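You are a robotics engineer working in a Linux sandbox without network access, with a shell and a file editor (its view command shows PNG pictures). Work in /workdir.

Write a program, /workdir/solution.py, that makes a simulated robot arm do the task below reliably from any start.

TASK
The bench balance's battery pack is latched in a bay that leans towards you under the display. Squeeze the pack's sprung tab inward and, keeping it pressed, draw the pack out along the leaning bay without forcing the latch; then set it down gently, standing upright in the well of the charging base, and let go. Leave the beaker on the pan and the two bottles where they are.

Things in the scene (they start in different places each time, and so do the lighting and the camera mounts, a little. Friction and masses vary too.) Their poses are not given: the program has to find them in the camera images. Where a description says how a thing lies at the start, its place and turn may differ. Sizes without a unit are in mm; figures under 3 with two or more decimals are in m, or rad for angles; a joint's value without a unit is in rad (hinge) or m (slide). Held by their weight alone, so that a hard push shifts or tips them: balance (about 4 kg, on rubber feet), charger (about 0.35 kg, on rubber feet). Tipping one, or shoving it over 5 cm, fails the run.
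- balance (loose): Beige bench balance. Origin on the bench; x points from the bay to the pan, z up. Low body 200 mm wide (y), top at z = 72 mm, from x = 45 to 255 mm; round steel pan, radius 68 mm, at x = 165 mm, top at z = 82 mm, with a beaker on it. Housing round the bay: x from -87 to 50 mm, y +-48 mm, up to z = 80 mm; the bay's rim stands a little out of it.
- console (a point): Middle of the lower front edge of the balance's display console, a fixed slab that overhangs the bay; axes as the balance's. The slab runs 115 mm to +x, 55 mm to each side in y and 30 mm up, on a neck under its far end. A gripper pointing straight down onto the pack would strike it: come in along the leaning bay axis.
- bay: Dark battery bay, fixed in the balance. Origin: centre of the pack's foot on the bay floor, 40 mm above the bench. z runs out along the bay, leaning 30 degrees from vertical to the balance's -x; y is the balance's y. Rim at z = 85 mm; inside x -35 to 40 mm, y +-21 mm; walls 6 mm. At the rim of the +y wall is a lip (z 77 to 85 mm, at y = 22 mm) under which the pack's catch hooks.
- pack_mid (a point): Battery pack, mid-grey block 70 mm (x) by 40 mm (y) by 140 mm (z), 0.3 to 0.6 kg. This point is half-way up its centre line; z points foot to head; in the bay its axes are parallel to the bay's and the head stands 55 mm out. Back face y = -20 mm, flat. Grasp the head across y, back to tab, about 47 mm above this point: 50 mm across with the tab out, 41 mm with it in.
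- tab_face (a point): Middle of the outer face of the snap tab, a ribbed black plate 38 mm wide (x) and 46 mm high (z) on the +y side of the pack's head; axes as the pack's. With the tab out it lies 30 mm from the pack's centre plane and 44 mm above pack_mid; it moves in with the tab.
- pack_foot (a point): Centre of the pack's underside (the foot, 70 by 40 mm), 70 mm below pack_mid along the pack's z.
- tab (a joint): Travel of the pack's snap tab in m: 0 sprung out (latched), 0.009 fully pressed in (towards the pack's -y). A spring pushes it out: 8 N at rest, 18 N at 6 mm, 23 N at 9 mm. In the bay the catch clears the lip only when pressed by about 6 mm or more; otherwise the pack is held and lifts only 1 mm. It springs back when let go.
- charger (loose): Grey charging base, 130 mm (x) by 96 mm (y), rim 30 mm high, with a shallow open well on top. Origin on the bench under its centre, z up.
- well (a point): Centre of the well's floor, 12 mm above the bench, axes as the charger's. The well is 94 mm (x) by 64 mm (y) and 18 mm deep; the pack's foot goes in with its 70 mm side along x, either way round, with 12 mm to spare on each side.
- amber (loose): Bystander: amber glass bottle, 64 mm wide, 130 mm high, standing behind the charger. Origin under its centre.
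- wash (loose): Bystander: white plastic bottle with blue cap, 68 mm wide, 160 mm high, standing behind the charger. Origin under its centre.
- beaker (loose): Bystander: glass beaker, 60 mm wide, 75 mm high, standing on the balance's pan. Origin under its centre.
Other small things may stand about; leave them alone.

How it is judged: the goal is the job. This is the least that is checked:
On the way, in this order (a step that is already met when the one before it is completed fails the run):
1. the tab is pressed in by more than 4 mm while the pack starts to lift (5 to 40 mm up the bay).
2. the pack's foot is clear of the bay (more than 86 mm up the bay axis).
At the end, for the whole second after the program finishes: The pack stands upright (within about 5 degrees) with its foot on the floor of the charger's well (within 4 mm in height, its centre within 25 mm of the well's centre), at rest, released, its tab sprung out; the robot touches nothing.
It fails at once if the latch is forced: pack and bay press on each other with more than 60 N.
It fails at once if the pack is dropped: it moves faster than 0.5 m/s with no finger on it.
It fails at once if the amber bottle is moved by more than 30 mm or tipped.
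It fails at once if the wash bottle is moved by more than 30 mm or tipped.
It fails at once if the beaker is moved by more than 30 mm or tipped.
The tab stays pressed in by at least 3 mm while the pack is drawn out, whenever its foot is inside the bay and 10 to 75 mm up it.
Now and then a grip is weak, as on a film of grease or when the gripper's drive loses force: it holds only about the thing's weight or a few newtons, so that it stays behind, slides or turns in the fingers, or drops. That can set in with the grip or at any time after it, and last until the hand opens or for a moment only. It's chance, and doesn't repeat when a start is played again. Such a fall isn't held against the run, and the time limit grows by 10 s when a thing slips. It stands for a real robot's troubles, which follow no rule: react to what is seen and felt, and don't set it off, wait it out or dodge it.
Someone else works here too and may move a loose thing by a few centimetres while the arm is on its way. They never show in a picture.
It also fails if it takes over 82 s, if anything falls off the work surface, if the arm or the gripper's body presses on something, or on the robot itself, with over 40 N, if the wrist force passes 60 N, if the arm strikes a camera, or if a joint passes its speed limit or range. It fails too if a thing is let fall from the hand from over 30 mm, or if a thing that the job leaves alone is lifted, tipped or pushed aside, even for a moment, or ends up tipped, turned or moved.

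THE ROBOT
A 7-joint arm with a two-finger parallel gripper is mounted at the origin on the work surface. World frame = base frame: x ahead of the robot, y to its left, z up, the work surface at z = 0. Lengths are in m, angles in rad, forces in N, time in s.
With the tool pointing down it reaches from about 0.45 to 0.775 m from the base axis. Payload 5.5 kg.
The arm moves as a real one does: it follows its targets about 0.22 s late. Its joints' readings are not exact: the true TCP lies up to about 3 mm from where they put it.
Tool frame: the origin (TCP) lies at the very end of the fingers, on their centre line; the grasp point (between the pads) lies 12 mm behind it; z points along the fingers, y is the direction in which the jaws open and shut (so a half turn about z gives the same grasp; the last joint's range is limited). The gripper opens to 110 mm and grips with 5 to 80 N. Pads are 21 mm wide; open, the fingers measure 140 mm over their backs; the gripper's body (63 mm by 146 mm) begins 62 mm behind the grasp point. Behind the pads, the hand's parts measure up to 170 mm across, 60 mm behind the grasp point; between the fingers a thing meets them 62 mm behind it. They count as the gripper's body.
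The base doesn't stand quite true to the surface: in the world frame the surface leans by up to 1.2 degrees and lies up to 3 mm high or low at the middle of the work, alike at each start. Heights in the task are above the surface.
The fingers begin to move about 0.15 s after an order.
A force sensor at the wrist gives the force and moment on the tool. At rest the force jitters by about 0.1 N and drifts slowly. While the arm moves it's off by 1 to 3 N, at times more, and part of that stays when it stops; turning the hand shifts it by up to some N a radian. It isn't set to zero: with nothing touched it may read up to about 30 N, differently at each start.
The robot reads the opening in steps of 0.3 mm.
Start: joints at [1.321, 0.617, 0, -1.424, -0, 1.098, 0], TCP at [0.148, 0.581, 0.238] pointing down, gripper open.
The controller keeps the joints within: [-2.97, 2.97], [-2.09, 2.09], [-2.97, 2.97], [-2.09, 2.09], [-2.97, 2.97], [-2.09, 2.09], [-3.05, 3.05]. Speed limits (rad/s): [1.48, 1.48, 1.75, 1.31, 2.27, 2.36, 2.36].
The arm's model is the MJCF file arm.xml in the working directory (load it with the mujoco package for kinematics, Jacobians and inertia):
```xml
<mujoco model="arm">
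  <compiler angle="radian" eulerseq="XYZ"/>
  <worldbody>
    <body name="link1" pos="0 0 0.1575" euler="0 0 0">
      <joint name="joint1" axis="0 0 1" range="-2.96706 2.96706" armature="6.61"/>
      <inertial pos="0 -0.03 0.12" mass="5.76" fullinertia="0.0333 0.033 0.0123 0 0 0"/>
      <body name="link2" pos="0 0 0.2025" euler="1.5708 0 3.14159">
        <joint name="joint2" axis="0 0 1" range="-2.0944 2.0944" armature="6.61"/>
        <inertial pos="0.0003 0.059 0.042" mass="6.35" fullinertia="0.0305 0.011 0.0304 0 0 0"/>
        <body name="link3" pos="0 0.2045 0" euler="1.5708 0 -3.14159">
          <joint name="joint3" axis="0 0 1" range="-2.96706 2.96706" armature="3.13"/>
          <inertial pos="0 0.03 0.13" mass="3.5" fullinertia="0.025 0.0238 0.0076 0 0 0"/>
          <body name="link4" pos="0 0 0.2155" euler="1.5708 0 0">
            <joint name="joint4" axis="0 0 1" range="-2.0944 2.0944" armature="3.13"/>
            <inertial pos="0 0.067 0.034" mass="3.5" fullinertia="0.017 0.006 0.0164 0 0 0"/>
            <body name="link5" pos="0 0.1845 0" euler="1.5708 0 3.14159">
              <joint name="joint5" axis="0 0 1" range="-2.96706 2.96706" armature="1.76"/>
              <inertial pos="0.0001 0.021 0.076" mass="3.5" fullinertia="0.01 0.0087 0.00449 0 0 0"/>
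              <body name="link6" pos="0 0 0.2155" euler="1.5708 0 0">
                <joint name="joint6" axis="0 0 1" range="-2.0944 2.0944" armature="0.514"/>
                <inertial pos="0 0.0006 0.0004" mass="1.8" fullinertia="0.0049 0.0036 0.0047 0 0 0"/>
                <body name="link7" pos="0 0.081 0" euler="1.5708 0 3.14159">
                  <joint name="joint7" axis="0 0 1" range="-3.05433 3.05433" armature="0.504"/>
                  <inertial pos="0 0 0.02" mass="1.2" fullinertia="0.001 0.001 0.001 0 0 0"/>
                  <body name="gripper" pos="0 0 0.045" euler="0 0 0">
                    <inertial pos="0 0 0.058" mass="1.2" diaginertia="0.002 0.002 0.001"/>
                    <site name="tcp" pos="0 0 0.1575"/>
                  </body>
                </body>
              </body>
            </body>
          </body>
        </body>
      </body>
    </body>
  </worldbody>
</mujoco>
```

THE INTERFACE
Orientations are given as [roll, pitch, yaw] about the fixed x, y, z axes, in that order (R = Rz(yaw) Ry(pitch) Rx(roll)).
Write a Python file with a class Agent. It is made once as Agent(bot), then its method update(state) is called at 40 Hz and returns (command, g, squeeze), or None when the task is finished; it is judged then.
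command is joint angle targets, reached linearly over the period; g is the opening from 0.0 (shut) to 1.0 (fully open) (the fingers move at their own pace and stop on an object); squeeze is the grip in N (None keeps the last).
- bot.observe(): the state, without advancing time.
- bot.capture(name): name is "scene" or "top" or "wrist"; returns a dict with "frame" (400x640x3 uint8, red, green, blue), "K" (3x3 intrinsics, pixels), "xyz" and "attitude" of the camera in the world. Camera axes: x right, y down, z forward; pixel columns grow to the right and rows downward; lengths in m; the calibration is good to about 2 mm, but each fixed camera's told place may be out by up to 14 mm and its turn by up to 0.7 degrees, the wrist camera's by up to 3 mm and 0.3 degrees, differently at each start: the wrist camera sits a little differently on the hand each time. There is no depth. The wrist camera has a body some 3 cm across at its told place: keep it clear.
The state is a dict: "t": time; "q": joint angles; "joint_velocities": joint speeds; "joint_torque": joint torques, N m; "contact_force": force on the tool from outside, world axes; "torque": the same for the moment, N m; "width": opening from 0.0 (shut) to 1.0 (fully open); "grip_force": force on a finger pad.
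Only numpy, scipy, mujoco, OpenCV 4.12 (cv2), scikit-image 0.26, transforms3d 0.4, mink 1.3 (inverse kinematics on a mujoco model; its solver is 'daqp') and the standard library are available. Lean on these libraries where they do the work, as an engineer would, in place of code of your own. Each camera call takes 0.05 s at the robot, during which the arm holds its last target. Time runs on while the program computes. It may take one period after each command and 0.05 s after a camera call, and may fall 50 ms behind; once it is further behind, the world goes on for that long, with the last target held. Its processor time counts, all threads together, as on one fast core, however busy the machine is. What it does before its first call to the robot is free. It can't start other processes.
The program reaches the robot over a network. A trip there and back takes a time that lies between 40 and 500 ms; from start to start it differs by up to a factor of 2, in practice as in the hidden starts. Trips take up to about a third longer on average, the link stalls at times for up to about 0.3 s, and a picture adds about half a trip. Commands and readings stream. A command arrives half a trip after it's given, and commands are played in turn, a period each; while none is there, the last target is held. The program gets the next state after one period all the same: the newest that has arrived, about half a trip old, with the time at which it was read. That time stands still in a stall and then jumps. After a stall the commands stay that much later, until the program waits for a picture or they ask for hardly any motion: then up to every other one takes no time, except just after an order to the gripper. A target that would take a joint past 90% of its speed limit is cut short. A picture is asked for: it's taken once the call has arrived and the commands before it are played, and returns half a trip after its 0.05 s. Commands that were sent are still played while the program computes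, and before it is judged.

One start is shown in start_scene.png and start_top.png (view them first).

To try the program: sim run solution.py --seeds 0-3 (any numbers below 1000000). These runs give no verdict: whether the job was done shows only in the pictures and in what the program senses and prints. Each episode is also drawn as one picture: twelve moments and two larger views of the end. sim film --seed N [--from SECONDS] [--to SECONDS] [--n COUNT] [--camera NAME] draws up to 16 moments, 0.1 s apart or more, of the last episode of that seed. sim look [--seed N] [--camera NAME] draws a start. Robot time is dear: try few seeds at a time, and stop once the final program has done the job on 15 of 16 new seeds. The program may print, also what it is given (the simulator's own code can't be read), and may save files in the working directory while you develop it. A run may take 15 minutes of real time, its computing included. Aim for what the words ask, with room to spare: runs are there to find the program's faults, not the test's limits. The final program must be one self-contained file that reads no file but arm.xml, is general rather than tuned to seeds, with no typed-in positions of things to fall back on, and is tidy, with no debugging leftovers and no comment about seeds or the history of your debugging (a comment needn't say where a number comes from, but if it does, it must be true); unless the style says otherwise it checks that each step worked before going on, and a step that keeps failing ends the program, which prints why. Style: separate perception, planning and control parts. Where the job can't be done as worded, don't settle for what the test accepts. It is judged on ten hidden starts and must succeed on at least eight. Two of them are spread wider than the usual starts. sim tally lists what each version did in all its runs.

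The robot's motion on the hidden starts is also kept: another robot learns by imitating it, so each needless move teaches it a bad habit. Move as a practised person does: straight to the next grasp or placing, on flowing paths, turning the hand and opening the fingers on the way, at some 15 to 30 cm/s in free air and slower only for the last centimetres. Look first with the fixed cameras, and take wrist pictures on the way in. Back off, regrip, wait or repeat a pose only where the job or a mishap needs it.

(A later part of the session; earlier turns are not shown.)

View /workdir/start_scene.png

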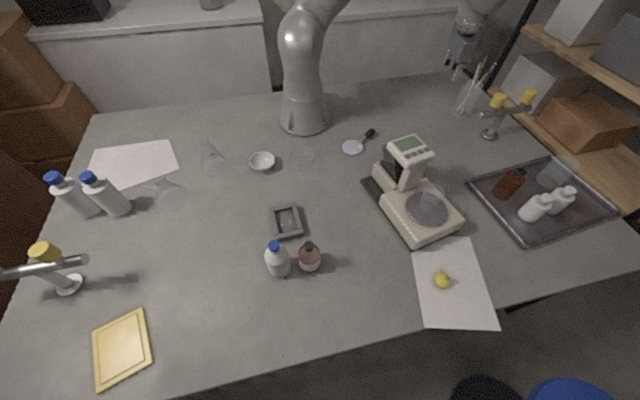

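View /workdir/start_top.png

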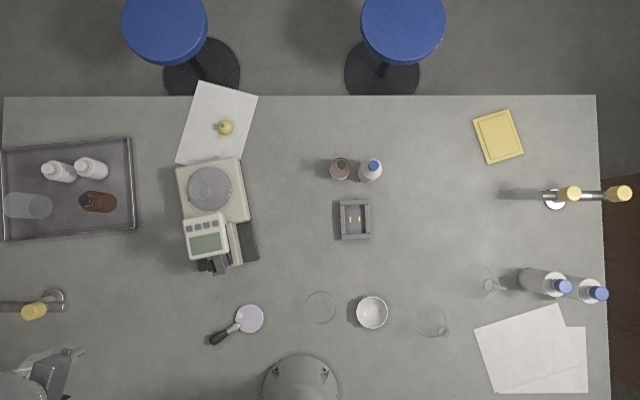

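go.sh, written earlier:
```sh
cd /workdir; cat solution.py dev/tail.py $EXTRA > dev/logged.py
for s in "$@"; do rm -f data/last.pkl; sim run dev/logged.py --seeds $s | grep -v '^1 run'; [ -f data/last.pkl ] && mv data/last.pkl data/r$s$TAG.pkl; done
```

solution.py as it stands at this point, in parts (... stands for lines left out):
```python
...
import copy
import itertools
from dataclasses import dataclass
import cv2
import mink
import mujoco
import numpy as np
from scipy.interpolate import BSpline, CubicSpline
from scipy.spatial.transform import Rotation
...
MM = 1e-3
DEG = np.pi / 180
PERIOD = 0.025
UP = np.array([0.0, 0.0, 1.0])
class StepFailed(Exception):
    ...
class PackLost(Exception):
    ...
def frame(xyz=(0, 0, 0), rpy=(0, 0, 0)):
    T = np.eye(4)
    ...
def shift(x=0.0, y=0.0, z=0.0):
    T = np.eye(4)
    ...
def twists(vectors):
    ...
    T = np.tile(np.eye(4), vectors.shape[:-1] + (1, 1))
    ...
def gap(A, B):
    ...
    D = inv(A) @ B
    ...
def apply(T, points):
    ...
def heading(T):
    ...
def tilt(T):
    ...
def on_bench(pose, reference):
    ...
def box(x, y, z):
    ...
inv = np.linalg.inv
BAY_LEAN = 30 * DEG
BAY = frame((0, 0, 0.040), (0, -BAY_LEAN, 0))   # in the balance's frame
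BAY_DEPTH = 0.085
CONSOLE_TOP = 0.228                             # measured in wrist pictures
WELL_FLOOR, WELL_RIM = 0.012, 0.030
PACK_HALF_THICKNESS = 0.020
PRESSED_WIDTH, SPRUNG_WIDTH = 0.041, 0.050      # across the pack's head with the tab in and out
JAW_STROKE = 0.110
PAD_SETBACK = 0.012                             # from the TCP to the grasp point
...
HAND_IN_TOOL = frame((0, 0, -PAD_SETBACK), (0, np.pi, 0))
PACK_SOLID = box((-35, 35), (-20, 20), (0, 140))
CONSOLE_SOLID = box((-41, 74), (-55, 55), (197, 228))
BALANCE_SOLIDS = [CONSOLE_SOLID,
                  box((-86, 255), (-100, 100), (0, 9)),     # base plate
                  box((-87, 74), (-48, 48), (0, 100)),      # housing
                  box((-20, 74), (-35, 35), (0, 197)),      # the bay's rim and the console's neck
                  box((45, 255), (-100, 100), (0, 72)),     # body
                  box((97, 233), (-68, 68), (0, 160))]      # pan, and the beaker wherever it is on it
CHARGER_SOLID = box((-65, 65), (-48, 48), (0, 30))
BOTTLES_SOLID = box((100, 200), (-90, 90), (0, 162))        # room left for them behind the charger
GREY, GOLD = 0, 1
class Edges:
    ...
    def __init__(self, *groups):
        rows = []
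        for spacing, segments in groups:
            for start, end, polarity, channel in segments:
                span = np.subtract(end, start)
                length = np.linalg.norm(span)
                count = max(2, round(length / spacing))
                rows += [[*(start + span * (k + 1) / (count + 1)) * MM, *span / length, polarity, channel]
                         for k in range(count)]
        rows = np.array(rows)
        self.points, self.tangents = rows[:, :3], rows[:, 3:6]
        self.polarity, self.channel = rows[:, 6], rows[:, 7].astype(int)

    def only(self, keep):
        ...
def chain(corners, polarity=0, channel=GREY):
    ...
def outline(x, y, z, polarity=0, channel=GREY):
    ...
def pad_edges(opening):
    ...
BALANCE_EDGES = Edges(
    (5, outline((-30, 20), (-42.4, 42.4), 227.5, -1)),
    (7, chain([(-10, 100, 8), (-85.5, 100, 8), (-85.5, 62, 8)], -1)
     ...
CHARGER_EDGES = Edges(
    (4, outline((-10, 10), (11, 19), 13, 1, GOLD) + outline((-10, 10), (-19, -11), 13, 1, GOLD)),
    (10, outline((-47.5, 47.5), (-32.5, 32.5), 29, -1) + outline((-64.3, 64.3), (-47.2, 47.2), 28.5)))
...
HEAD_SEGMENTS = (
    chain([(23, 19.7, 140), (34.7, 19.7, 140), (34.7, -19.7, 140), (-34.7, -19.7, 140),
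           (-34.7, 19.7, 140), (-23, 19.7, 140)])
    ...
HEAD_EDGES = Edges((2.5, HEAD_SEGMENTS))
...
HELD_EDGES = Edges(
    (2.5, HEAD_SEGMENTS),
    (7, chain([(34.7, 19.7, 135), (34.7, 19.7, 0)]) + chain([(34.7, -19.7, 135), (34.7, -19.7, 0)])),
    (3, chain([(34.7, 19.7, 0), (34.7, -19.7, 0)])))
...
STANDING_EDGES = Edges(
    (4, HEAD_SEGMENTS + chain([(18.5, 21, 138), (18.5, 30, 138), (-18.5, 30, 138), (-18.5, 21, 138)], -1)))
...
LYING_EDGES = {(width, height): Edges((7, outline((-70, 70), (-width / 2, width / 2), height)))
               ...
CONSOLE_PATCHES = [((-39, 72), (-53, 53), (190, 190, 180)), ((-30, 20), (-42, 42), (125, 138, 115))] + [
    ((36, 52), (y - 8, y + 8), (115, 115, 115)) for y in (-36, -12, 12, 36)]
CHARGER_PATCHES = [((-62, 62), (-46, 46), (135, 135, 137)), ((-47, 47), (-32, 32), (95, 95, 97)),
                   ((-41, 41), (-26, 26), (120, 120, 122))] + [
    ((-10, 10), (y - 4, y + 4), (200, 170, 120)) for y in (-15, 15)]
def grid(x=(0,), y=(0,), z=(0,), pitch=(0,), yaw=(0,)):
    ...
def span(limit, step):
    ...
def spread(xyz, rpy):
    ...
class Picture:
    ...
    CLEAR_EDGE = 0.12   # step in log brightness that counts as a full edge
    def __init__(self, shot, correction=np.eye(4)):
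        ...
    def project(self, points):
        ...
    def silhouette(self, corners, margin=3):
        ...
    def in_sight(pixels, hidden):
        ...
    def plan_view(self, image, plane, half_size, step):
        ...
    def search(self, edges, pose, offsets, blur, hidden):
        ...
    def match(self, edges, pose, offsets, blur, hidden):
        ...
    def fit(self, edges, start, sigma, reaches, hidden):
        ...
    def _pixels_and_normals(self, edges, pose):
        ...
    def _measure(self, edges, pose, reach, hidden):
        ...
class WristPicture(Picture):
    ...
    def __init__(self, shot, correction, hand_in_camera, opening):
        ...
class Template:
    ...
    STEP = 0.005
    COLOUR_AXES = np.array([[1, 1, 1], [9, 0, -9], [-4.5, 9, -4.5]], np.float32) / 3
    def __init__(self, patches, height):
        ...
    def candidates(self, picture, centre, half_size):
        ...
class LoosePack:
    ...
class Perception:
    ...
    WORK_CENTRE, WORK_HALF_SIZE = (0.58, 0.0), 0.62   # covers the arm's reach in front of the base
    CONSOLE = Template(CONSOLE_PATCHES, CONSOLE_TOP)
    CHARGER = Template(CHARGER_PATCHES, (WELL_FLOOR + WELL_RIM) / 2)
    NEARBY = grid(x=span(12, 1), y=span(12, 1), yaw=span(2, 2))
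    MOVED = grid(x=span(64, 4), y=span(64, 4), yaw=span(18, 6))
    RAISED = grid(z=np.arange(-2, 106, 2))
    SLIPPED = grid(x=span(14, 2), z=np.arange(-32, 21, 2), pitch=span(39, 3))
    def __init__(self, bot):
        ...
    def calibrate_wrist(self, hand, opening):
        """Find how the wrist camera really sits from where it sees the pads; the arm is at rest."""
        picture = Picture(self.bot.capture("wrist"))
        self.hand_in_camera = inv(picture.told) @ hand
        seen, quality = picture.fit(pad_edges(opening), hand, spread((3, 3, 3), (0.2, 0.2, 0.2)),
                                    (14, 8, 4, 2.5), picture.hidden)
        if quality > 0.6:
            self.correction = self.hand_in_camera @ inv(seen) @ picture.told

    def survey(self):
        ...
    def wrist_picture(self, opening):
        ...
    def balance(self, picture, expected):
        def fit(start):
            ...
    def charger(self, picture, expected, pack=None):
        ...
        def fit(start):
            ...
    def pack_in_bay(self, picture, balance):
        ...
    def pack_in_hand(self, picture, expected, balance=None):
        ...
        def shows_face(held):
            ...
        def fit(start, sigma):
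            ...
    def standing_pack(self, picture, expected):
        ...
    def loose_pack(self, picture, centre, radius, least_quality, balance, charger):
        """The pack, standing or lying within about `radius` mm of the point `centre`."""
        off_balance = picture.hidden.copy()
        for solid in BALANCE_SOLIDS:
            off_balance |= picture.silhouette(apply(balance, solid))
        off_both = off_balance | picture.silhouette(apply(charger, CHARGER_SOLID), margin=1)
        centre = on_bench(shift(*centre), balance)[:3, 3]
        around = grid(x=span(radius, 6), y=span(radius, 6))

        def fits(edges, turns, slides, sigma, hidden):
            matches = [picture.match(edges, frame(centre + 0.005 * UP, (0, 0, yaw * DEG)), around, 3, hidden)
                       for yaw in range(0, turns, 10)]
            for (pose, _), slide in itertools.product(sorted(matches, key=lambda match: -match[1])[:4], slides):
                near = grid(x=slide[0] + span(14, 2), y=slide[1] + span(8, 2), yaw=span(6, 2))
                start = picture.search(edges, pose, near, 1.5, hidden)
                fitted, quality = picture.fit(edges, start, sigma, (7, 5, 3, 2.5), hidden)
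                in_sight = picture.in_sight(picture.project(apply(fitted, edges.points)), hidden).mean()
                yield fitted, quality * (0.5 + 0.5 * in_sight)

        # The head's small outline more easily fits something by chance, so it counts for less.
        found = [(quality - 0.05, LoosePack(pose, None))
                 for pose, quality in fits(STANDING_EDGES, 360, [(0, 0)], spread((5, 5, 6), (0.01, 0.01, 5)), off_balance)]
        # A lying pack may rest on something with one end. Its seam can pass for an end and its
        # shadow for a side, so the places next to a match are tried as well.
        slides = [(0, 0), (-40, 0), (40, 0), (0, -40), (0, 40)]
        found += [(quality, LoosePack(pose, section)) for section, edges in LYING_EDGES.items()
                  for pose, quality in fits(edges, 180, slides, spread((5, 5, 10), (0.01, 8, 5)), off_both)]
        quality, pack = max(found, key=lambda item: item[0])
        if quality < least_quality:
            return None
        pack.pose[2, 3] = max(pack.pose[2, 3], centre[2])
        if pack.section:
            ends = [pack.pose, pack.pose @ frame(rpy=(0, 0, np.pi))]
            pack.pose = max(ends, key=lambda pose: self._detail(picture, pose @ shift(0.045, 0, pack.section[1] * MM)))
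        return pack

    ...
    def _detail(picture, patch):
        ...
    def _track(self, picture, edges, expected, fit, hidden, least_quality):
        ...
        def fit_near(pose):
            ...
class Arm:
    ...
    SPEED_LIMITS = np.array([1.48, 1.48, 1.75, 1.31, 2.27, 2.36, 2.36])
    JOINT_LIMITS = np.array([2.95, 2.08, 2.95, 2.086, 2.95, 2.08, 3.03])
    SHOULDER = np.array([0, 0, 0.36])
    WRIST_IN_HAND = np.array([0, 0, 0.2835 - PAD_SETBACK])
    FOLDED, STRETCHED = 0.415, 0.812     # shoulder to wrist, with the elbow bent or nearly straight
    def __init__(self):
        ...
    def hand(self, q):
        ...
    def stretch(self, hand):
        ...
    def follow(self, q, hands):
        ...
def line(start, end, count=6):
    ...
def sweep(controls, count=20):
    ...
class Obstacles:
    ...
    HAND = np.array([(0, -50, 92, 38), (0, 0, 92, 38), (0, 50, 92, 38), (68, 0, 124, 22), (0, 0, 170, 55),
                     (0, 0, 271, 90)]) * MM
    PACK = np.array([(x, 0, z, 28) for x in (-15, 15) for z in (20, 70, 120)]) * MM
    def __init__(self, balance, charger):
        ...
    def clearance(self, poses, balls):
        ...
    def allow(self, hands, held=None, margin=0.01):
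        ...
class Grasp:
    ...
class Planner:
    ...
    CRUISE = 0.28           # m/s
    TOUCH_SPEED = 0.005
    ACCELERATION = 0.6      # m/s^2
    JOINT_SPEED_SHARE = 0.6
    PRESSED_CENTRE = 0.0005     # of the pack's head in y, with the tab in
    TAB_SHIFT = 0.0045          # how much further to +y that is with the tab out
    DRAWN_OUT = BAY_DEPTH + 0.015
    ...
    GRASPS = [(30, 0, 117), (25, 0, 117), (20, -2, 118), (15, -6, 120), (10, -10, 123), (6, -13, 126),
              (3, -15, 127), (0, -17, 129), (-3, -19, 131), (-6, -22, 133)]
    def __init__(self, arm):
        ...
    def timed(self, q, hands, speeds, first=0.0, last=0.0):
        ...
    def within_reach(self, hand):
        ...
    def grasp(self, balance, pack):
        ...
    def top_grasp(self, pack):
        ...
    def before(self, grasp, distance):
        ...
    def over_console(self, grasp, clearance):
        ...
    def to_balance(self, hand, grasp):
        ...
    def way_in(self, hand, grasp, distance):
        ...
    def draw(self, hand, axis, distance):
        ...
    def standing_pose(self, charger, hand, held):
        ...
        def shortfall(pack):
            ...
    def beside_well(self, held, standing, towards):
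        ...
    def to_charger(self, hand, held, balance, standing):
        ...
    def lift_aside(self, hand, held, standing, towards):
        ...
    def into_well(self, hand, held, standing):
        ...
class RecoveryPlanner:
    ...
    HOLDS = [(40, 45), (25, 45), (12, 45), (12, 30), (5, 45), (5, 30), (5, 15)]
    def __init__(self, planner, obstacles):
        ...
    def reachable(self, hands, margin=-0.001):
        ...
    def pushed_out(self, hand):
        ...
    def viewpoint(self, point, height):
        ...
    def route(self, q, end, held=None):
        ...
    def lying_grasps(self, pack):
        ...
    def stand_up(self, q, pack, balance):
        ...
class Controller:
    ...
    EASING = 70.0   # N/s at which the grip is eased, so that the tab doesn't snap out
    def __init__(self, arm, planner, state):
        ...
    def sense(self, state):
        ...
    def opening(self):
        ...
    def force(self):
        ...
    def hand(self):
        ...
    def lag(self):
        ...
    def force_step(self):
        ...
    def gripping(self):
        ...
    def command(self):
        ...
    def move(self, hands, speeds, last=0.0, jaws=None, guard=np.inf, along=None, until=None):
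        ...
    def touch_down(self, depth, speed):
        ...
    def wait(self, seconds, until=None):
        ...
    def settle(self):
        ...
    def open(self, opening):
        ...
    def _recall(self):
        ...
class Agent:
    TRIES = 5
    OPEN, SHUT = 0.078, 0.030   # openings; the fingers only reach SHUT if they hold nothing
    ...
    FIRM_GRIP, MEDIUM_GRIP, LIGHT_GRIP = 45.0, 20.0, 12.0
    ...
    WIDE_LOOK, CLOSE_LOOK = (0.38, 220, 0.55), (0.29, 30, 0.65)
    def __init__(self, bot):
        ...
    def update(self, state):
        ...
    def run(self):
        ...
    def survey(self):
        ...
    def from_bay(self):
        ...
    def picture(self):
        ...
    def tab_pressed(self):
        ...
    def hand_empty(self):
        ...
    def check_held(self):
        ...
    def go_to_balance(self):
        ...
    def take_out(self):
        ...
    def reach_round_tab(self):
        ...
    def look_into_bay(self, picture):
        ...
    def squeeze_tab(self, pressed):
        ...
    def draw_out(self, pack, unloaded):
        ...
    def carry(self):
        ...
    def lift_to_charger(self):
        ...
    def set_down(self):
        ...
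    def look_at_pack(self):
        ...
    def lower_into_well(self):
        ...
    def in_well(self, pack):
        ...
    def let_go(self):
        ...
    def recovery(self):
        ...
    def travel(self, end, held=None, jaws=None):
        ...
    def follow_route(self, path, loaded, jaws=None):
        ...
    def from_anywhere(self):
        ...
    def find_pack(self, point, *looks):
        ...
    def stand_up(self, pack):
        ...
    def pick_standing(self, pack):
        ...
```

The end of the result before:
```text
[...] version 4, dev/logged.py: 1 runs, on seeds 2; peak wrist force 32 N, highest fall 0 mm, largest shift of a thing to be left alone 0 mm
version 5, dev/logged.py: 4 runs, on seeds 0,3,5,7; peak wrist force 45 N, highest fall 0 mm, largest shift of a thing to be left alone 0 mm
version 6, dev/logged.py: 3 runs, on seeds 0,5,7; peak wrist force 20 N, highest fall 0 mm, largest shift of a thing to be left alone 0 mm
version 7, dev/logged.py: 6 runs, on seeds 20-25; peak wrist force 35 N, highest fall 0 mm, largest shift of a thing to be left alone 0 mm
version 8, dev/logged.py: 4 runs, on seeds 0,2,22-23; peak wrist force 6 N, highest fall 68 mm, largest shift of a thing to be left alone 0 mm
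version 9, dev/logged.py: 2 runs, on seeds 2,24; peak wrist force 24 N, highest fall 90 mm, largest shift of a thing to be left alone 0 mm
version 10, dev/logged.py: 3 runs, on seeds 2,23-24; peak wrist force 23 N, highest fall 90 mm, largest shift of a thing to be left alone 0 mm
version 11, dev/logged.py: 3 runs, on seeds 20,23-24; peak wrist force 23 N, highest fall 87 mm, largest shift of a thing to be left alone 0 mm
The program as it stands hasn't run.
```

```bash
cd /workdir && python - <<'E'
s=open('solution.py').read()
old="""                span = np.subtract(end, start)
                length = np.linalg.norm(span)
                count = max(2, round(length / spacing))
                rows += [[*(start + span * (k + 1) / (count + 1)) * MM, *span / length, polarity, channel]
"""
assert old in s
s=s.replace(old,old.replace("span","run"))
old="""        found = [(quality - 0.05, LoosePack(pose, None))
                 for pose, quality in fits(STANDING_EDGES, 360, [(0, 0)], spread((5, 5, 6), (0.01, 0.01, 5)), off_balance)]
"""
new="""        standing = fits(STANDING_EDGES, 360, [(0, 0)], spread((5, 5, 6), (0.01, 0.01, 5)), off_balance)
        found = [(quality - 0.05, LoosePack(pose, None)) for pose, quality in standing]
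"""
assert old in s
s=s.replace(old,new)
old='''        """Find how the wrist camera really sits from where it sees the pads; the arm is at rest."""
'''
new='''        """Find how the wrist camera really sits from where it sees the pads; the arm is at rest.

        If the pads aren't clearly seen, the told pose is used as it is.
        """
'''
assert old in s
s=s.replace(old,new)
open('solution.py','w').write(s)
E
awk 'length>120{print FILENAME": "FNR}' solution.py; grep -n -i "seed\|debug\|pickle\|imwrite" solution.py; python -m pyflakes solution.py 2>&1 | head; sim run solution.py --seeds 100-103
```

```text
seed 100: ran (15.37 s, 0.17 s of it while the program computed)
  peaks (forces smoothed over 0.04 s; joint_speed as a share of its limit): {'wrist_N': 12.42, 'joint_speed': 0.59}
  printed:
    The pack stands in the charger's well.
seed 101: ran (15.01 s, 0.19 s of it while the program computed)
  peaks (forces smoothed over 0.04 s; joint_speed as a share of its limit): {'wrist_N': 9.56, 'joint_speed': 0.6}
  printed:
    Giving up: the arm cannot reach [0.661 0.219 0.204].
seed 102: ran (18.01 s, 0.17 s of it while the program computed)
  peaks (forces smoothed over 0.04 s; joint_speed as a share of its limit): {'wrist_N': 24.36, 'joint_speed': 0.59}
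  printed:
    The pack is not clearly seen in the bay.
    The pack stands in the charger's well.
seed 103: ran (16.34 s, 0.17 s of it while the program computed)
  peaks (forces smoothed over 0.04 s; joint_speed as a share of its limit): {'wrist_N': 24.74, 'joint_speed': 0.55}
  printed:
    The pack stands in the charger's well.
seed 100 drawn, picture: /workdir/pics/film_44_100.png
seed 101 drawn, picture: /workdir/pics/film_44_101.png
seed 102 drawn, picture: /workdir/pics/film_44_102.png
seed 103 drawn, picture: /workdir/pics/film_44_103.png
4 run
```

View /workdir/pics/film_44_101.png

View /workdir/pics/film_44_102.png

```bash
cd /workdir && cat dev/tail.py; cat dev/pv.py; cat dev/tr.py; cat dev/t4.py
```

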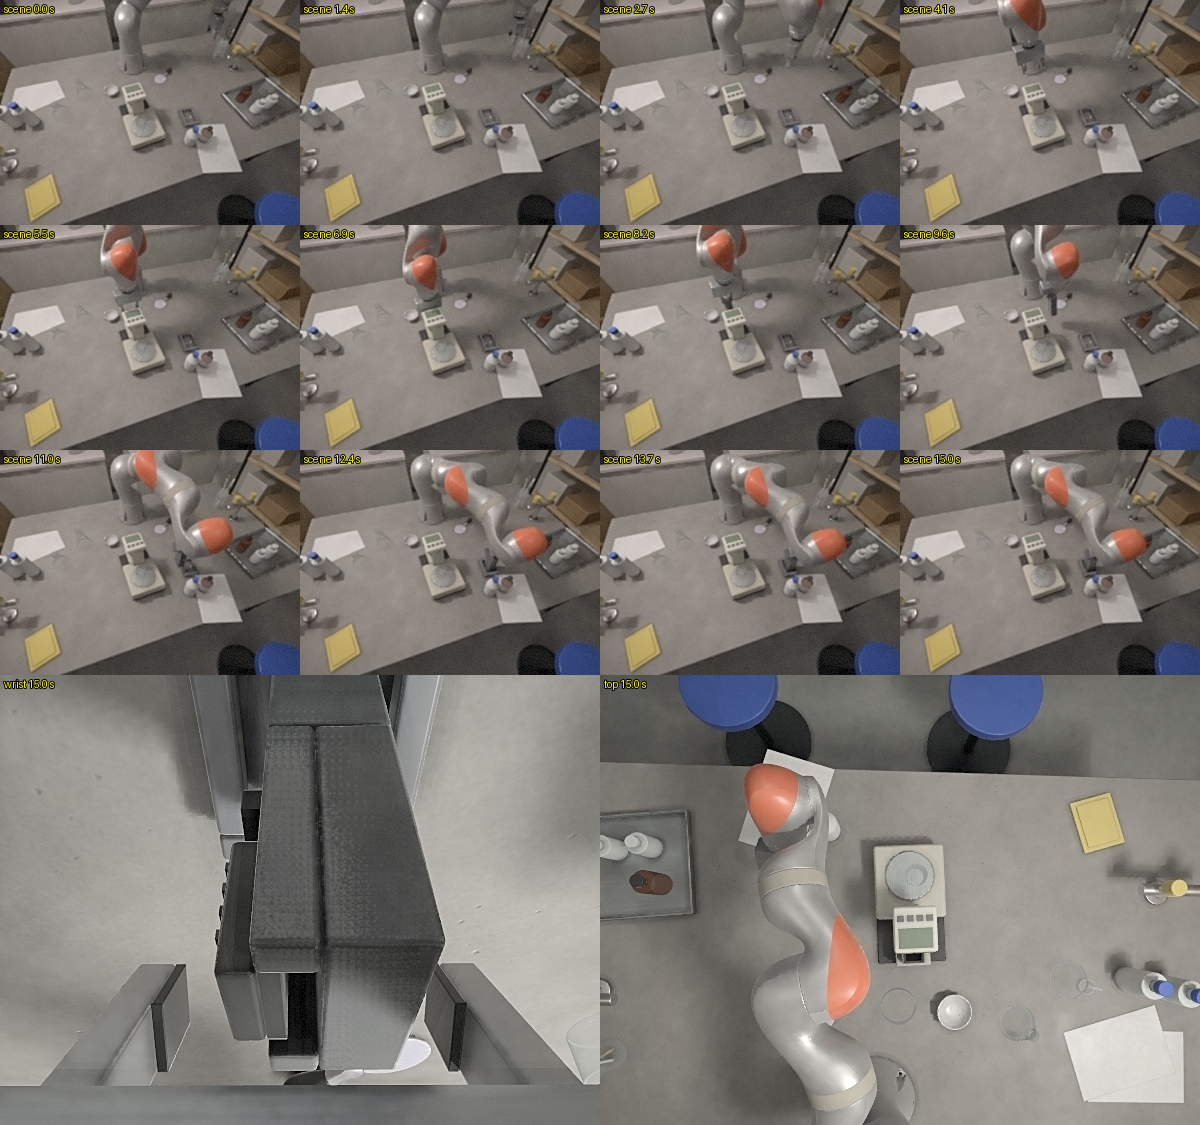

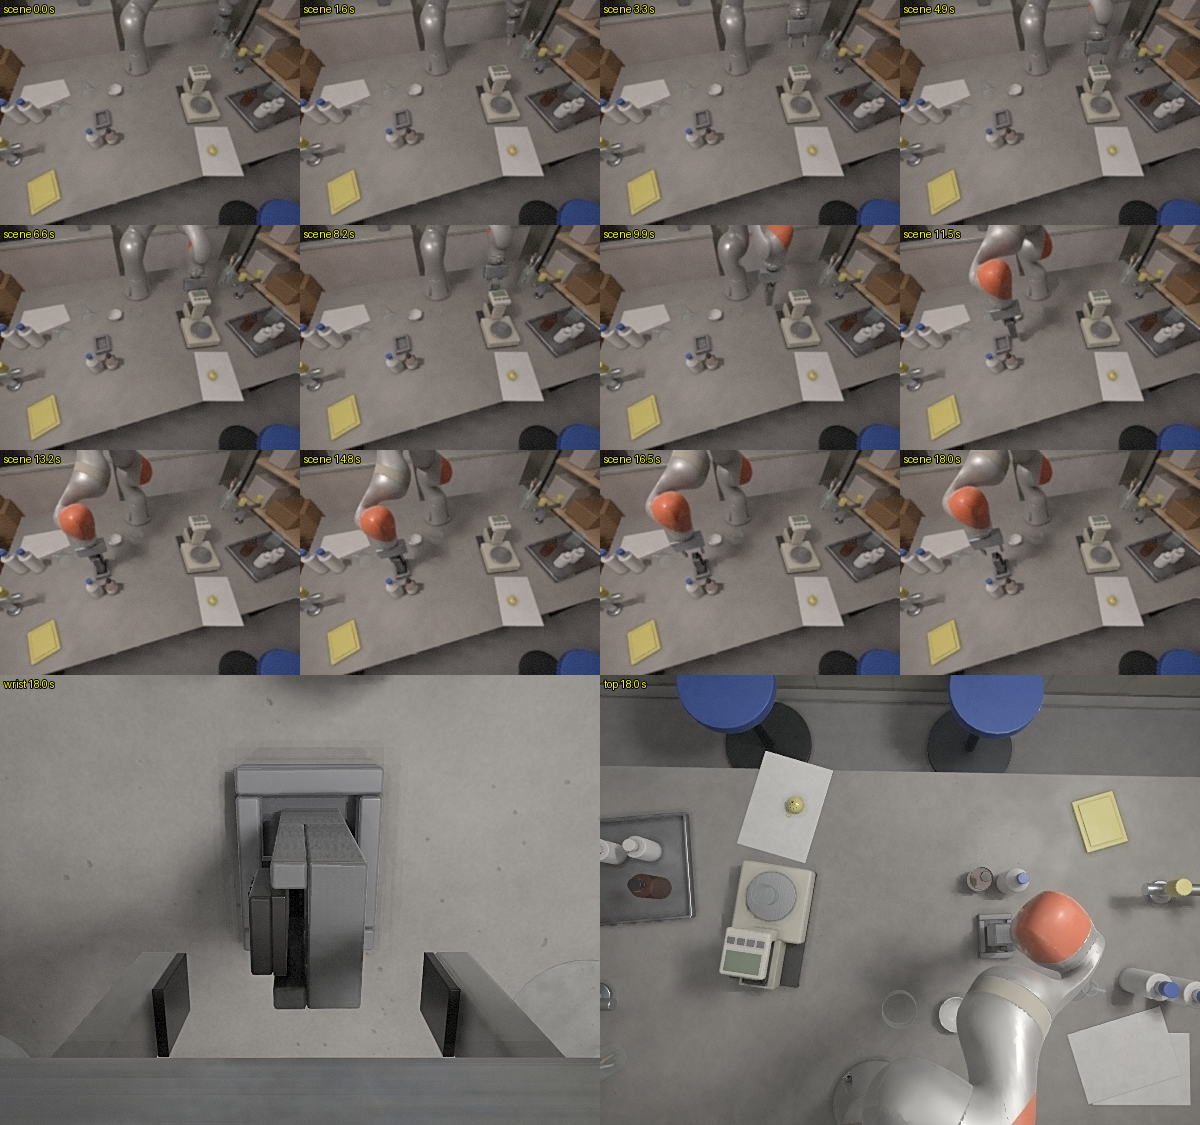

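```text


# ---- development logging ----
import pickle as _pk
np.set_printoptions(suppress=True,linewidth=170)
_Q=[];_PICS=[];_LOG=[];_T=[0]
_fit=Picture.fit
def _f(s,e,*a):
    r=_fit(s,e,*a);_Q.append(round(float(r[1]),2));s.__dict__.setdefault('fits',[]);return r
Picture.fit=_f
def _P6(T): return None if T is None else np.r_[T[:3,3]*1e3,Rotation.from_matrix(T[:3,:3]).as_euler('xyz',degrees=True)].round(1)
def _wrap(n):
    f=getattr(Perception,n)
    def g(s,*a,**k):
        _Q.clear();r=f(s,*a,**k)
        x=r
        if n=='loose_pack' and r is not None: x=r.pose;print(r.section);r0=r;_PICS[-1]['loose']=(r.pose,r.section)
        if n=='pack_in_bay' and r is not None: x=inv(a[1]@BAY)@r
        if n=='pack_in_hand' and r is not None: x=inv(r)
        print('%.1f'%_T[0],n,[_P6(i) for i in r] if isinstance(r,(list,tuple)) else _P6(x),_Q[-12:])
        _PICS[-1].setdefault('calls',[]).append((n,[i for i in a if isinstance(i,np.ndarray)],x if n=='loose_pack' else r));_PICS[-1]['corr']=s.correction;_PICS[-1]['hic']=s.hand_in_camera
        return r
    setattr(Perception,n,g)
for _n in ('survey','balance','charger','pack_in_bay','pack_in_hand','loose_pack','standing_pack'):
    if hasattr(Perception,_n): _wrap(_n)
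class _Bot:
    def __init__(s,b): s.b=b
    def observe(s): return s.b.observe()
    def capture(s,n):
        c=s.b.capture(n);_PICS.append(dict(c,name=n,t=_T[0],w=_LOG[-1][0]['width']));return c
_A=Agent
class Agent(_A):
    def __init__(s,b): _A.__init__(s,_Bot(b));s.f=open('/workdir/data/last.pkl','wb');s.n=0
    def update(s,st):
        _T[0]=st['t'];_LOG.append([st,None]);r=None
        try: r=_A.update(s,st);_LOG[-1][1]=r
        finally:
            _pk.dump((_LOG[-1],_PICS[s.n:]),s.f);s.n=len(_PICS);s.f.flush()
        return r
from vis import *
d=load(sys.argv[1]);ims=[]
for c in d['pics'][2:]:
    p=Picture(c,c.get('corr',np.eye(4)) if c['name']=='wrist' else np.eye(4));it=[]
    for n,a,r in c.get('calls',[]):
        if r is None or n=='survey': continue
        if n=='pack_in_hand': r=p.told@c['hic']@r
        it.append(({'balance':BALANCE_EDGES,'charger':CHARGER_EDGES,'pack_in_bay':HEAD_EDGES}.get(n,HELD_EDGES),r))
    im=draw(p,it,2)[:,200:1100] if c['name']=='wrist' else draw(p,it,2)[:,190:1090];im=cv2.resize(im,None,fx=.66,fy=.66,interpolation=cv2.INTER_AREA);cv2.putText(im,'%.1f'%c['t'],(5,25),0,.8,(0,255,255),2);ims.append(im)
sheet(ims[:12],3)
from vis import *
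d=load(sys.argv[1]);a,b=map(float,sys.argv[2:4]);k=int(sys.argv[4]) if len(sys.argv)>4 else 3
L=[l for l in d['log'] if a<=l[0]['t']<=b and l[1]];H0=fk(L[0][0]['q']);f0=np.mean([l[0]['contact_force'] for l in d['log'][:4]],0)
for st,c in L[::k]:
    H=fk(st['q']);print('%.2f'%st['t'],'cmd',(gap(H0,fk(c[0]))[:3]*1e3).round(1),'is',(gap(H0,H)[:3]*1e3).round(1),'g %.1f w %.1f gf %.1f'%(c[1]*110,st['width']*110,st['grip_force']),'F',(H0[:3,:3].T@(st['contact_force']-f0)).round(1),'M',(H0[:3,:3].T@st['torque']).round(2))
from vis import *
arm=Arm();pl=Planner(arm);rng=np.random.default_rng(0)
def cloud(x,y,z,n=(5,3,8)): return np.array(list(itertools.product(*[np.linspace(*a,k) for a,k in zip((x,y,z),n)])))*MM
PK=np.r_[cloud((-35,35),(-20,20),(0,140),(5,3,29))];HB=np.r_[cloud((-31.5,31.5),(-85,85),(62,130),(3,9,4)),cloud((53,83),(-15,15),(109,139),(2,2,2))]
def sdf(P,T,x,y,z):
    p=apply(inv(T),P)*1e3;lo,hi=np.array([x,y,z]).T;d=np.maximum(lo-p,p-hi);return (np.linalg.norm(d.clip(0),axis=1)+d.max(1).clip(None,0)).min()
def bal(P,B): return min(sdf(P,B,(-41,74),(-55,55),(197,228)),sdf(P,B,(40,74),(-35,35),(0,197)),sdf(P,B,(-87,50),(-48,48),(0,80)),sdf(P,B@BAY,(-41,46),(-27,30),(0,85)),sdf(P,B,(45,255),(-100,100),(0,82)),sdf(P,B,(110,220),(-60,60),(0,160)))
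rows=[];Q0=np.array([1.321,.617,0,-1.424,0,1.098,0])
while len(rows)<int(sys.argv[1]):
    sg=rng.choice([-1,1]);B=frame((rng.uniform(.42,.73),.05+sg*rng.uniform(.1,.36),0),(0,0,rng.uniform(-.45,.45)));C=frame((rng.uniform(.44,.73),.02-sg*rng.uniform(.08,.42),0),(0,0,rng.uniform(-.45,.45)))
    rb,rc=np.hypot(*B[:2,3]),np.hypot(*C[:2,3]);cb=(inv(B)@C)[:2,3]
    if not(.455<rb<.77 and .45<rc<.77) or abs(cb[1])<.23 or abs(B[0,3]-C[0,3])>.2: continue
    q0=Q0;T=[];sp=[];err=[]
    def go(h,v):
        global q0
        J=pl.timed(q0,h,v);T.append(len(J)/40);sp.append((np.abs(np.diff(np.r_[[q0],J],axis=0))*40/Arm.SPEED_LIMITS).max());q0=J[-1];Hs=[fk(j) for j in J[::2]];err.append(max(np.linalg.norm(fk(j)[:3,3]-x[:3,3]) for j,x in zip(arm.follow(J[0],h)[1:],h[1:])));return Hs
    try:
        K=B@BAY;g=pl.grasp(B,K);h=go(pl.to_balance(arm.hand(q0),g),.28);zmin=min(x[2,3] for x in h[len(h)//4:])
        h+=go(pl.way_in(arm.hand(q0),g,.05),.2)+go(pl.way_in(arm.hand(q0),g,0),.12);h+=go(pl.draw(arm.hand(q0),K[:3,2],.1),.1);c1=min(bal(apply(x,HB),B) for x in h)
        held=inv(arm.hand(q0))@K@shift(z=.1);st=pl.standing_pose(C,arm.hand(q0),held)
        h=go(pl.to_charger(arm.hand(q0),held,B,st),.28);h+=go(*pl.into_well(arm.hand(q0),held,st))
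        cs=[bal(apply(x@held,PK),B) for x in h];c2=min(cs);c2b=min(c for c,x in zip(cs,h) if abs((inv(B)@x)[1,3])>.03);c3=min(bal(apply(x,HB),B) for x in h)
        c4=min(sdf(np.r_[apply(x@held,PK),apply(x,HB)],C,(105,200),(-90,90),(0,162)) for x in h)
        rows.append([rb,rc,P6(g.hand)[4],abs(P6(st)[5])>90,c1,c2,c2b,c3,c4,max(sp),max(err)*1e3,T[0],T[4],zmin,np.abs(q0[6])])
    except StepFailed as e: print('fail',len(T),round(rb,3),round(rc,3),P6(B),P6(C),e)
R=np.array(rows,float);n='rb rc lean flip handIn pack pack30 hand bottle speed err T0 T4 zmin q7'.split()
for k,x in enumerate(n): print(x,np.percentile(R[:,k],[0,2,50,98,100]).round(3),R[:,k].mean().round(2))
for k,sg in((4,1),(6,1),(8,1),(10,-1)): print(n[k]);print(R[np.argsort(sg*R[:,k])[:4]].round(2))
```

```bash
cd /workdir && bash dev/go.sh 102 && cd dev && cd .. && python dev/pv.py 102
```

```text
seed 102: ran (16.6 s, 0.2 s of it while the program computed)
  peaks (forces smoothed over 0.04 s; joint_speed as a share of its limit): {'wrist_N': 24.62, 'joint_speed': 0.59}
  printed:
    0.0 survey [array([437.6, 323.7,   0. ,  -0. ,   0. ,  -7.1]), array([ 500.7, -336.7,   -0. ,    0. ,   -0. ,    2.7])] [0.87, 0.86, 0.47, 0.46, 0.55, 0.89, 0.89, 0.88, 0.17, 0.32]
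    2.4 balance [427.3 312.7  -4.7  -0.8  -0.6  -7.7] [0.99]
    2.4 pack_in_bay [ 0.2 -0.   0.1  0.   0.   0. ] [0.8]
    3.3 balance [426.9 313.   -5.4  -0.9  -0.6  -7.9] [0.96]
    3.3 pack_in_bay [ 0.3 -0.   0.5  0.   0.   0.1] [0.96]
    6.5 pack_in_hand [  0.5   0.5 117.6  -0.    5.   -0.1] [0.77]
    10.0 pack_in_hand [  0.6   0.1 117.6  -0.    4.7  -0.2] [0.84]
    10.0 charger [ 482.9 -343.7    1.2   -0.9   -0.4    3.7] [0.65, 0.74]
    13.4 pack_in_hand [  0.7   3.3 117.7  -0.1   4.2  -0.2] [0.94]
    14.9 standing_pack [ 481.6 -346.1   10.6   -0.6    0.     3.7] [0.91]
    The pack stands in the charger's well.
seed 102 drawn, picture: /workdir/pics/film_45_102.png
```

View /workdir/pics/z.png

```bash
cd /workdir && python dev/tr.py 102 11 15 3; cat dev/vis.py; ls data
```

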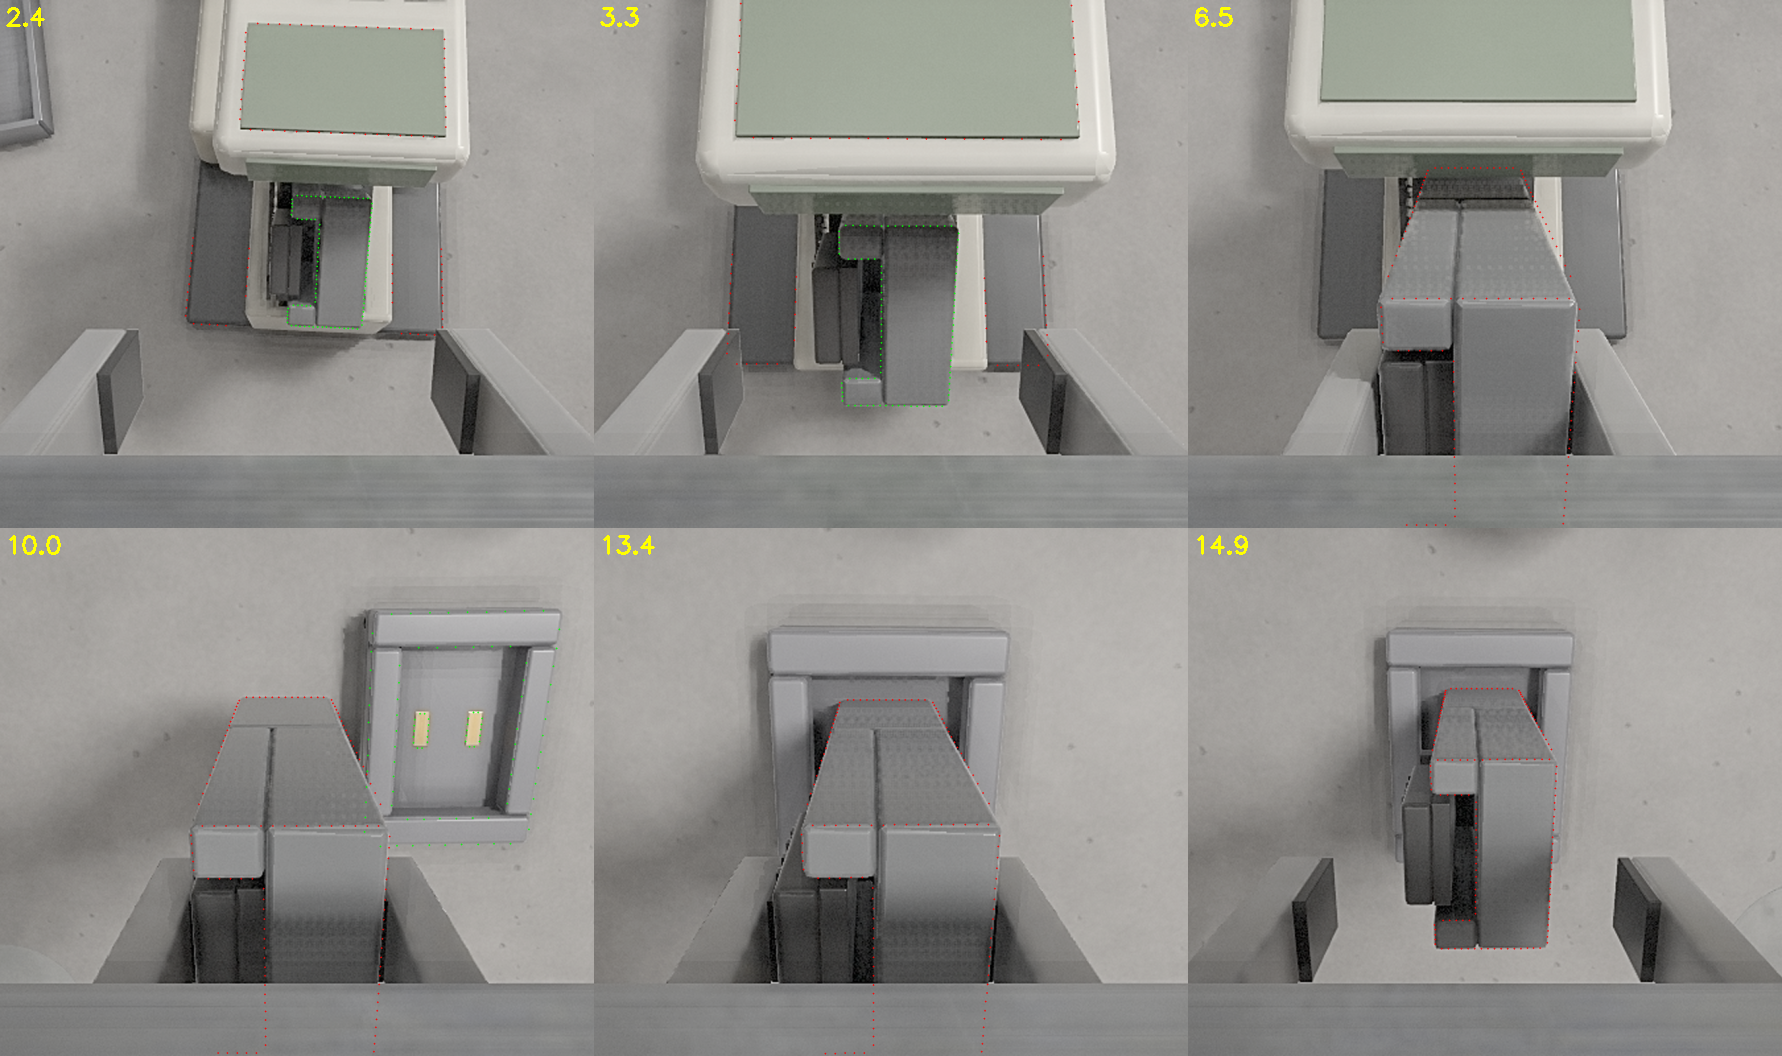

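```text
11.00 cmd [ -0.8 -44.8 -28.7] is [ 0.  0. -0.] g 30.0 w 42.5 gf 18.7 F [ 0.3  1.9 -2.6] M [ 0.3  -0.16  0.03]
11.08 cmd [ -0.3 -45.  -34.8] is [ -0.1 -10.1  -2.8] g 30.0 w 46.5 gf 13.4 F [ 0.1  1.4 -2.9] M [ 0.01 -0.16  0.03]
11.16 cmd [  0.1 -44.8 -39.5] is [ -0.3 -20.3  -6.8] g 30.0 w 47.0 gf 12.2 F [ 1.1  0.7 -1.9] M [ 0.05 -0.19  0.03]
11.22 cmd [  0.4 -44.8 -43.1] is [ -0.5 -28.  -11. ] g 30.0 w 47.0 gf 12.2 F [ 0.1 -0.1 -2.8] M [-0.05 -0.17  0.03]
11.31 cmd [  0.7 -44.8 -45.8] is [ -0.7 -36.9 -19.3] g 30.0 w 47.0 gf 12.2 F [-0.  -0.8 -3.2] M [-0.11 -0.15  0.03]
11.34 cmd [  0.9 -44.8 -47.9] is [ -0.7 -39.  -22.4] g 30.0 w 47.0 gf 12.2 F [ 0.2 -0.2 -4.1] M [-0.08 -0.16  0.03]
11.43 cmd [  1.  -44.8 -49.5] is [ -0.5 -42.4 -30.3] g 30.0 w 47.0 gf 12.2 F [ 0.9 -0.1 -4. ] M [-0.02 -0.18  0.03]
11.53 cmd [  1.1 -44.8 -50.6] is [ -0.1 -43.8 -36.7] g 30.0 w 47.0 gf 12.2 F [ 0.9  0.5 -3.9] M [ 0.01 -0.18  0.03]
11.61 cmd [  1.2 -44.8 -51.4] is [  0.2 -44.3 -41.2] g 30.0 w 47.0 gf 12.2 F [ 0.6  0.6 -3.9] M [ 0.02 -0.17  0.02]
11.68 cmd [  1.3 -44.8 -52. ] is [  0.5 -44.5 -44.3] g 30.0 w 47.0 gf 12.2 F [ 0.6  0.3 -3.6] M [ 0.03 -0.18  0.03]
11.73 cmd [  1.3 -44.8 -52.5] is [  0.6 -44.6 -46. ] g 30.0 w 47.0 gf 12.2 F [ 0.3  0.2 -3.8] M [ 0.03 -0.18  0.03]
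11.73 cmd [  1.3 -44.8 -52.9] is [  0.6 -44.6 -46. ] g 30.0 w 47.0 gf 12.2 F [ 0.3  0.2 -3.8] M [ 0.03 -0.18  0.03]
11.73 cmd [  1.4 -44.8 -53.3] is [  0.6 -44.6 -46. ] g 30.0 w 47.0 gf 12.2 F [ 0.3  0.2 -3.8] M [ 0.03 -0.18  0.03]
11.98 cmd [  1.4 -44.8 -53.6] is [  1.1 -44.7 -50.9] g 30.0 w 47.0 gf 12.2 F [ 0.5  0.3 -4.4] M [ 0.04 -0.18  0.03]
12.05 cmd [  1.4 -44.8 -54. ] is [  1.1 -44.8 -51.4] g 30.0 w 47.0 gf 12.2 F [ 0.   0.2 -3.9] M [ 0.04 -0.17  0.03]
12.13 cmd [  1.4 -44.8 -54.4] is [  1.2 -44.8 -51.8] g 30.0 w 47.0 gf 12.2 F [ 0.2 -0.  -3.7] M [ 0.03 -0.17  0.02]
12.21 cmd [  1.5 -44.8 -54.8] is [  1.2 -44.8 -52.1] g 30.0 w 47.0 gf 12.2 F [ 0.4 -0.2 -3.7] M [ 0.03 -0.18  0.03]
12.27 cmd [  1.5 -44.8 -55.1] is [  1.2 -44.8 -52.4] g 30.0 w 47.0 gf 12.2 F [ 0.3  0.  -3.7] M [ 0.03 -0.17  0.03]
12.35 cmd [  1.5 -44.8 -55.5] is [  1.2 -44.8 -52.8] g 30.0 w 47.0 gf 12.2 F [ 0.2 -0.2 -3.8] M [ 0.03 -0.17  0.03]
12.41 cmd [  1.5 -44.8 -55.9] is [  1.3 -44.8 -53.1] g 30.0 w 47.0 gf 12.2 F [ 0.3 -0.  -3.8] M [ 0.04 -0.17  0.03]
12.51 cmd [  1.6 -44.8 -56.2] is [  1.3 -44.8 -53.6] g 30.0 w 47.0 gf 12.2 F [ 0.1  0.2 -3.7] M [ 0.03 -0.17  0.03]
12.57 cmd [  1.6 -44.8 -56.6] is [  1.3 -44.7 -53.9] g 30.0 w 47.0 gf 12.2 F [-0.   0.3 -3.6] M [ 0.03 -0.17  0.03]
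12.62 cmd [  1.6 -44.8 -57. ] is [  1.3 -44.7 -54.2] g 30.0 w 47.0 gf 12.2 F [-0.1  0.5 -3.7] M [ 0.03 -0.17  0.02]
12.72 cmd [  1.7 -44.7 -57.4] is [  1.4 -44.7 -54.7] g 30.0 w 47.0 gf 12.2 F [ 0.3  0.2 -3.5] M [ 0.03 -0.17  0.03]
12.81 cmd [  1.7 -44.7 -57.7] is [  1.4 -44.7 -55.1] g 30.0 w 47.0 gf 12.2 F [ 0.   0.2 -3.4] M [ 0.03 -0.17  0.03]
12.86 cmd [  1.7 -44.7 -58.1] is [  1.4 -44.7 -55.4] g 30.0 w 47.0 gf 12.2 F [-0.   0.2 -3.4] M [ 0.03 -0.17  0.03]
12.94 cmd [  1.7 -44.7 -58.5] is [  1.5 -44.7 -55.8] g 30.0 w 47.0 gf 12.2 F [ 0.2  0.4 -3.4] M [ 0.03 -0.17  0.02]
13.03 cmd [  1.8 -44.7 -58.9] is [  1.5 -44.7 -56.2] g 30.0 w 47.0 gf 12.2 F [ 0.2  0.3 -3.6] M [ 0.03 -0.17  0.03]
13.10 cmd [  1.8 -44.7 -59.2] is [  1.5 -44.7 -56.6] g 30.0 w 47.0 gf 12.2 F [ 0.3  0.4 -3.6] M [ 0.03 -0.17  0.03]
13.18 cmd [  1.8 -44.7 -59.6] is [  1.6 -44.7 -57. ] g 30.0 w 47.0 gf 12.2 F [ 0.   0.3 -3.5] M [ 0.04 -0.17  0.03]
13.24 cmd [  1.8 -44.7 -60. ] is [  1.6 -44.7 -57.3] g 30.0 w 47.0 gf 12.2 F [-0.1  0.5 -3.4] M [ 0.04 -0.17  0.03]
13.32 cmd [  1.9 -44.7 -60.4] is [  1.6 -44.7 -57.7] g 30.0 w 47.0 gf 12.2 F [ 0.3  0.5 -1.4] M [ 0.03 -0.22  0.03]
13.86 cmd [  1.7 -44.7 -57.8] is [  2.1 -44.7 -58.5] g 78.0 w 47.0 gf 12.2 F [0.7 1.  2.6] M [ 0.3  -0.33  0.01]
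13.92 cmd [  1.7 -44.7 -57.8] is [  1.8 -44.7 -58.4] g 78.0 w 47.0 gf 12.2 F [ 0.   0.3 -3.4] M [ 0.02 -0.18  0.03]
14.01 cmd [  1.7 -44.7 -57.8] is [  1.6 -44.6 -58.2] g 78.0 w 47.0 gf 12.2 F [ 0.3  0.5 -3.3] M [ 0.04 -0.16  0.03]
14.08 cmd [  1.7 -44.7 -57.8] is [  1.6 -44.6 -58. ] g 78.0 w 47.0 gf 12.2 F [ 0.3  0.5 -3.5] M [ 0.04 -0.17  0.02]
14.16 cmd [  1.7 -44.7 -57.8] is [  1.6 -44.6 -57.9] g 78.0 w 56.3 gf 0.0 F [0.1 0.2 0.2] M [ 0.   -0.14  0.03]
14.23 cmd [  1.7 -44.7 -57. ] is [  1.7 -44.7 -57.8] g 78.0 w 73.0 gf 0.0 F [-0.1  0.3  0.1] M [ 0.02 -0.12  0.03]
14.28 cmd [  1.6 -44.7 -53.1] is [  1.7 -44.7 -57.8] g 78.0 w 76.1 gf 0.0 F [-0.1  0.4  0.1] M [ 0.02 -0.12  0.03]
14.38 cmd [  1.6 -44.7 -45.9] is [  1.7 -44.7 -57.8] g 78.0 w 77.8 gf 0.0 F [-0.1  0.4 -0. ] M [ 0.02 -0.12  0.02]
14.46 cmd [  1.6 -44.7 -35.4] is [  1.7 -44.7 -57.7] g 78.0 w 78.0 gf 0.0 F [ 0.   0.3 -0.1] M [ 0.02 -0.12  0.02]
14.52 cmd [  1.5 -44.7 -22.2] is [  1.6 -44.7 -57.6] g 78.0 w 78.0 gf 0.0 F [ 0.2  0.4 -0.2] M [ 0.02 -0.13  0.03]
14.61 cmd [  1.4 -44.7  -8.8] is [  1.6 -44.7 -56.2] g 78.0 w 78.0 gf 0.0 F [ 0.4  0.3 -1. ] M [ 0.02 -0.12  0.03]
14.68 cmd [  1.4 -44.7   3.8] is [  1.6 -44.6 -53.4] g 78.0 w 78.0 gf 0.0 F [ 0.1  0.4 -1.6] M [ 0.01 -0.12  0.02]
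14.76 cmd [  1.3 -44.7  13.2] is [  1.6 -44.6 -46.8] g 78.0 w 78.0 gf 0.0 F [-0.8  0.4 -0.5] M [ 0.02 -0.11  0.03]
14.83 cmd [  1.3 -44.7  19.3] is [  1.6 -44.7 -37.9] g 78.0 w 78.0 gf 0.0 F [ 0.3  0.4 -0.7] M [ 0.01 -0.13  0.03]
14.90 cmd [  1.3 -44.7  21.9] is [  1.6 -44.7 -28.1] g 78.0 w 78.0 gf 0.0 F [-0.8 -0.4 -0.6] M [ 0.01 -0.12  0.03]
import sys;sys.path.insert(0,'/workdir')
from solution import *
import solution as S,pickle,time
QL=[]
_f=Picture.fit
def fit(s,*a):
    r=_f(s,*a);QL.append(round(float(r[1]),2));return r
Picture.fit=fit
def q():
    r=list(QL);QL.clear();return r
def P6(T): return None if T is None else np.r_[T[:3,3]*1e3,Rotation.from_matrix(T[:3,:3]).as_euler('xyz',degrees=True)].round(1)
np.set_printoptions(suppress=True,linewidth=170)
class Bot:
    def capture(s,n): return s.d[n]
def draw(p,items,k=2):
    im=cv2.resize(np.clip(255*(p.rgb[...,::-1]/255.)**.75,0,255).astype(np.uint8),None,fx=k,fy=k,interpolation=cv2.INTER_CUBIC)
    for (E,T),c in zip(items,[(0,0,255),(0,255,0),(255,0,0)]):
        if T is not None:
            for u in p.project(apply(T,E.points)).clip(-1e4,1e4): cv2.circle(im,tuple(((u+.5)*k).astype(int)),1,c,-1)
    return im
def sheet(ims,n,name='pics/z.png'):
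    ims=list(ims)+[ims[0]*0]*(-len(ims)%n);cv2.imwrite(name,np.vstack([np.hstack(ims[k:k+n]) for k in range(0,len(ims),n)]))
m=mujoco.MjModel.from_xml_path('/workdir/arm.xml');da=mujoco.MjData(m)
def fk(q):
    da.qpos[:]=q;mujoco.mj_kinematics(m,da);T=np.eye(4);T[:3,:3]=da.site_xmat[0].reshape(3,3);T[:3,3]=da.site_xpos[0];return T@HAND_IN_TOOL

def load(k):
    f=open(f'/workdir/data/r{k}.pkl','rb');d=dict(pics=[],log=[])
    while 1:
        try: l,p=pickle.load(f)
        except Exception: return d
        d['log'].append(l);d['pics']+=p
ex.pkl
ex2.pkl
r0.pkl
r0d.pkl
r102.pkl
r2.pkl
r20.pkl
r20g.pkl
r21.pkl
r22.pkl
r22d.pkl
r23.pkl
r23d.pkl
r23f.pkl
r23g.pkl
r24.pkl
r24e.pkl
r24f.pkl
r24g.pkl
r25.pkl
r2d.pkl
r2e.pkl
r2f.pkl
r3.pkl
r5.pkl
r7.pkl
s0.pkl
s1.pkl
s10.pkl
s11.pkl
s2.pkl
s3.pkl
s4.pkl
s5.pkl
s6.pkl
s7.pkl
s8.pkl
s9.pkl
```

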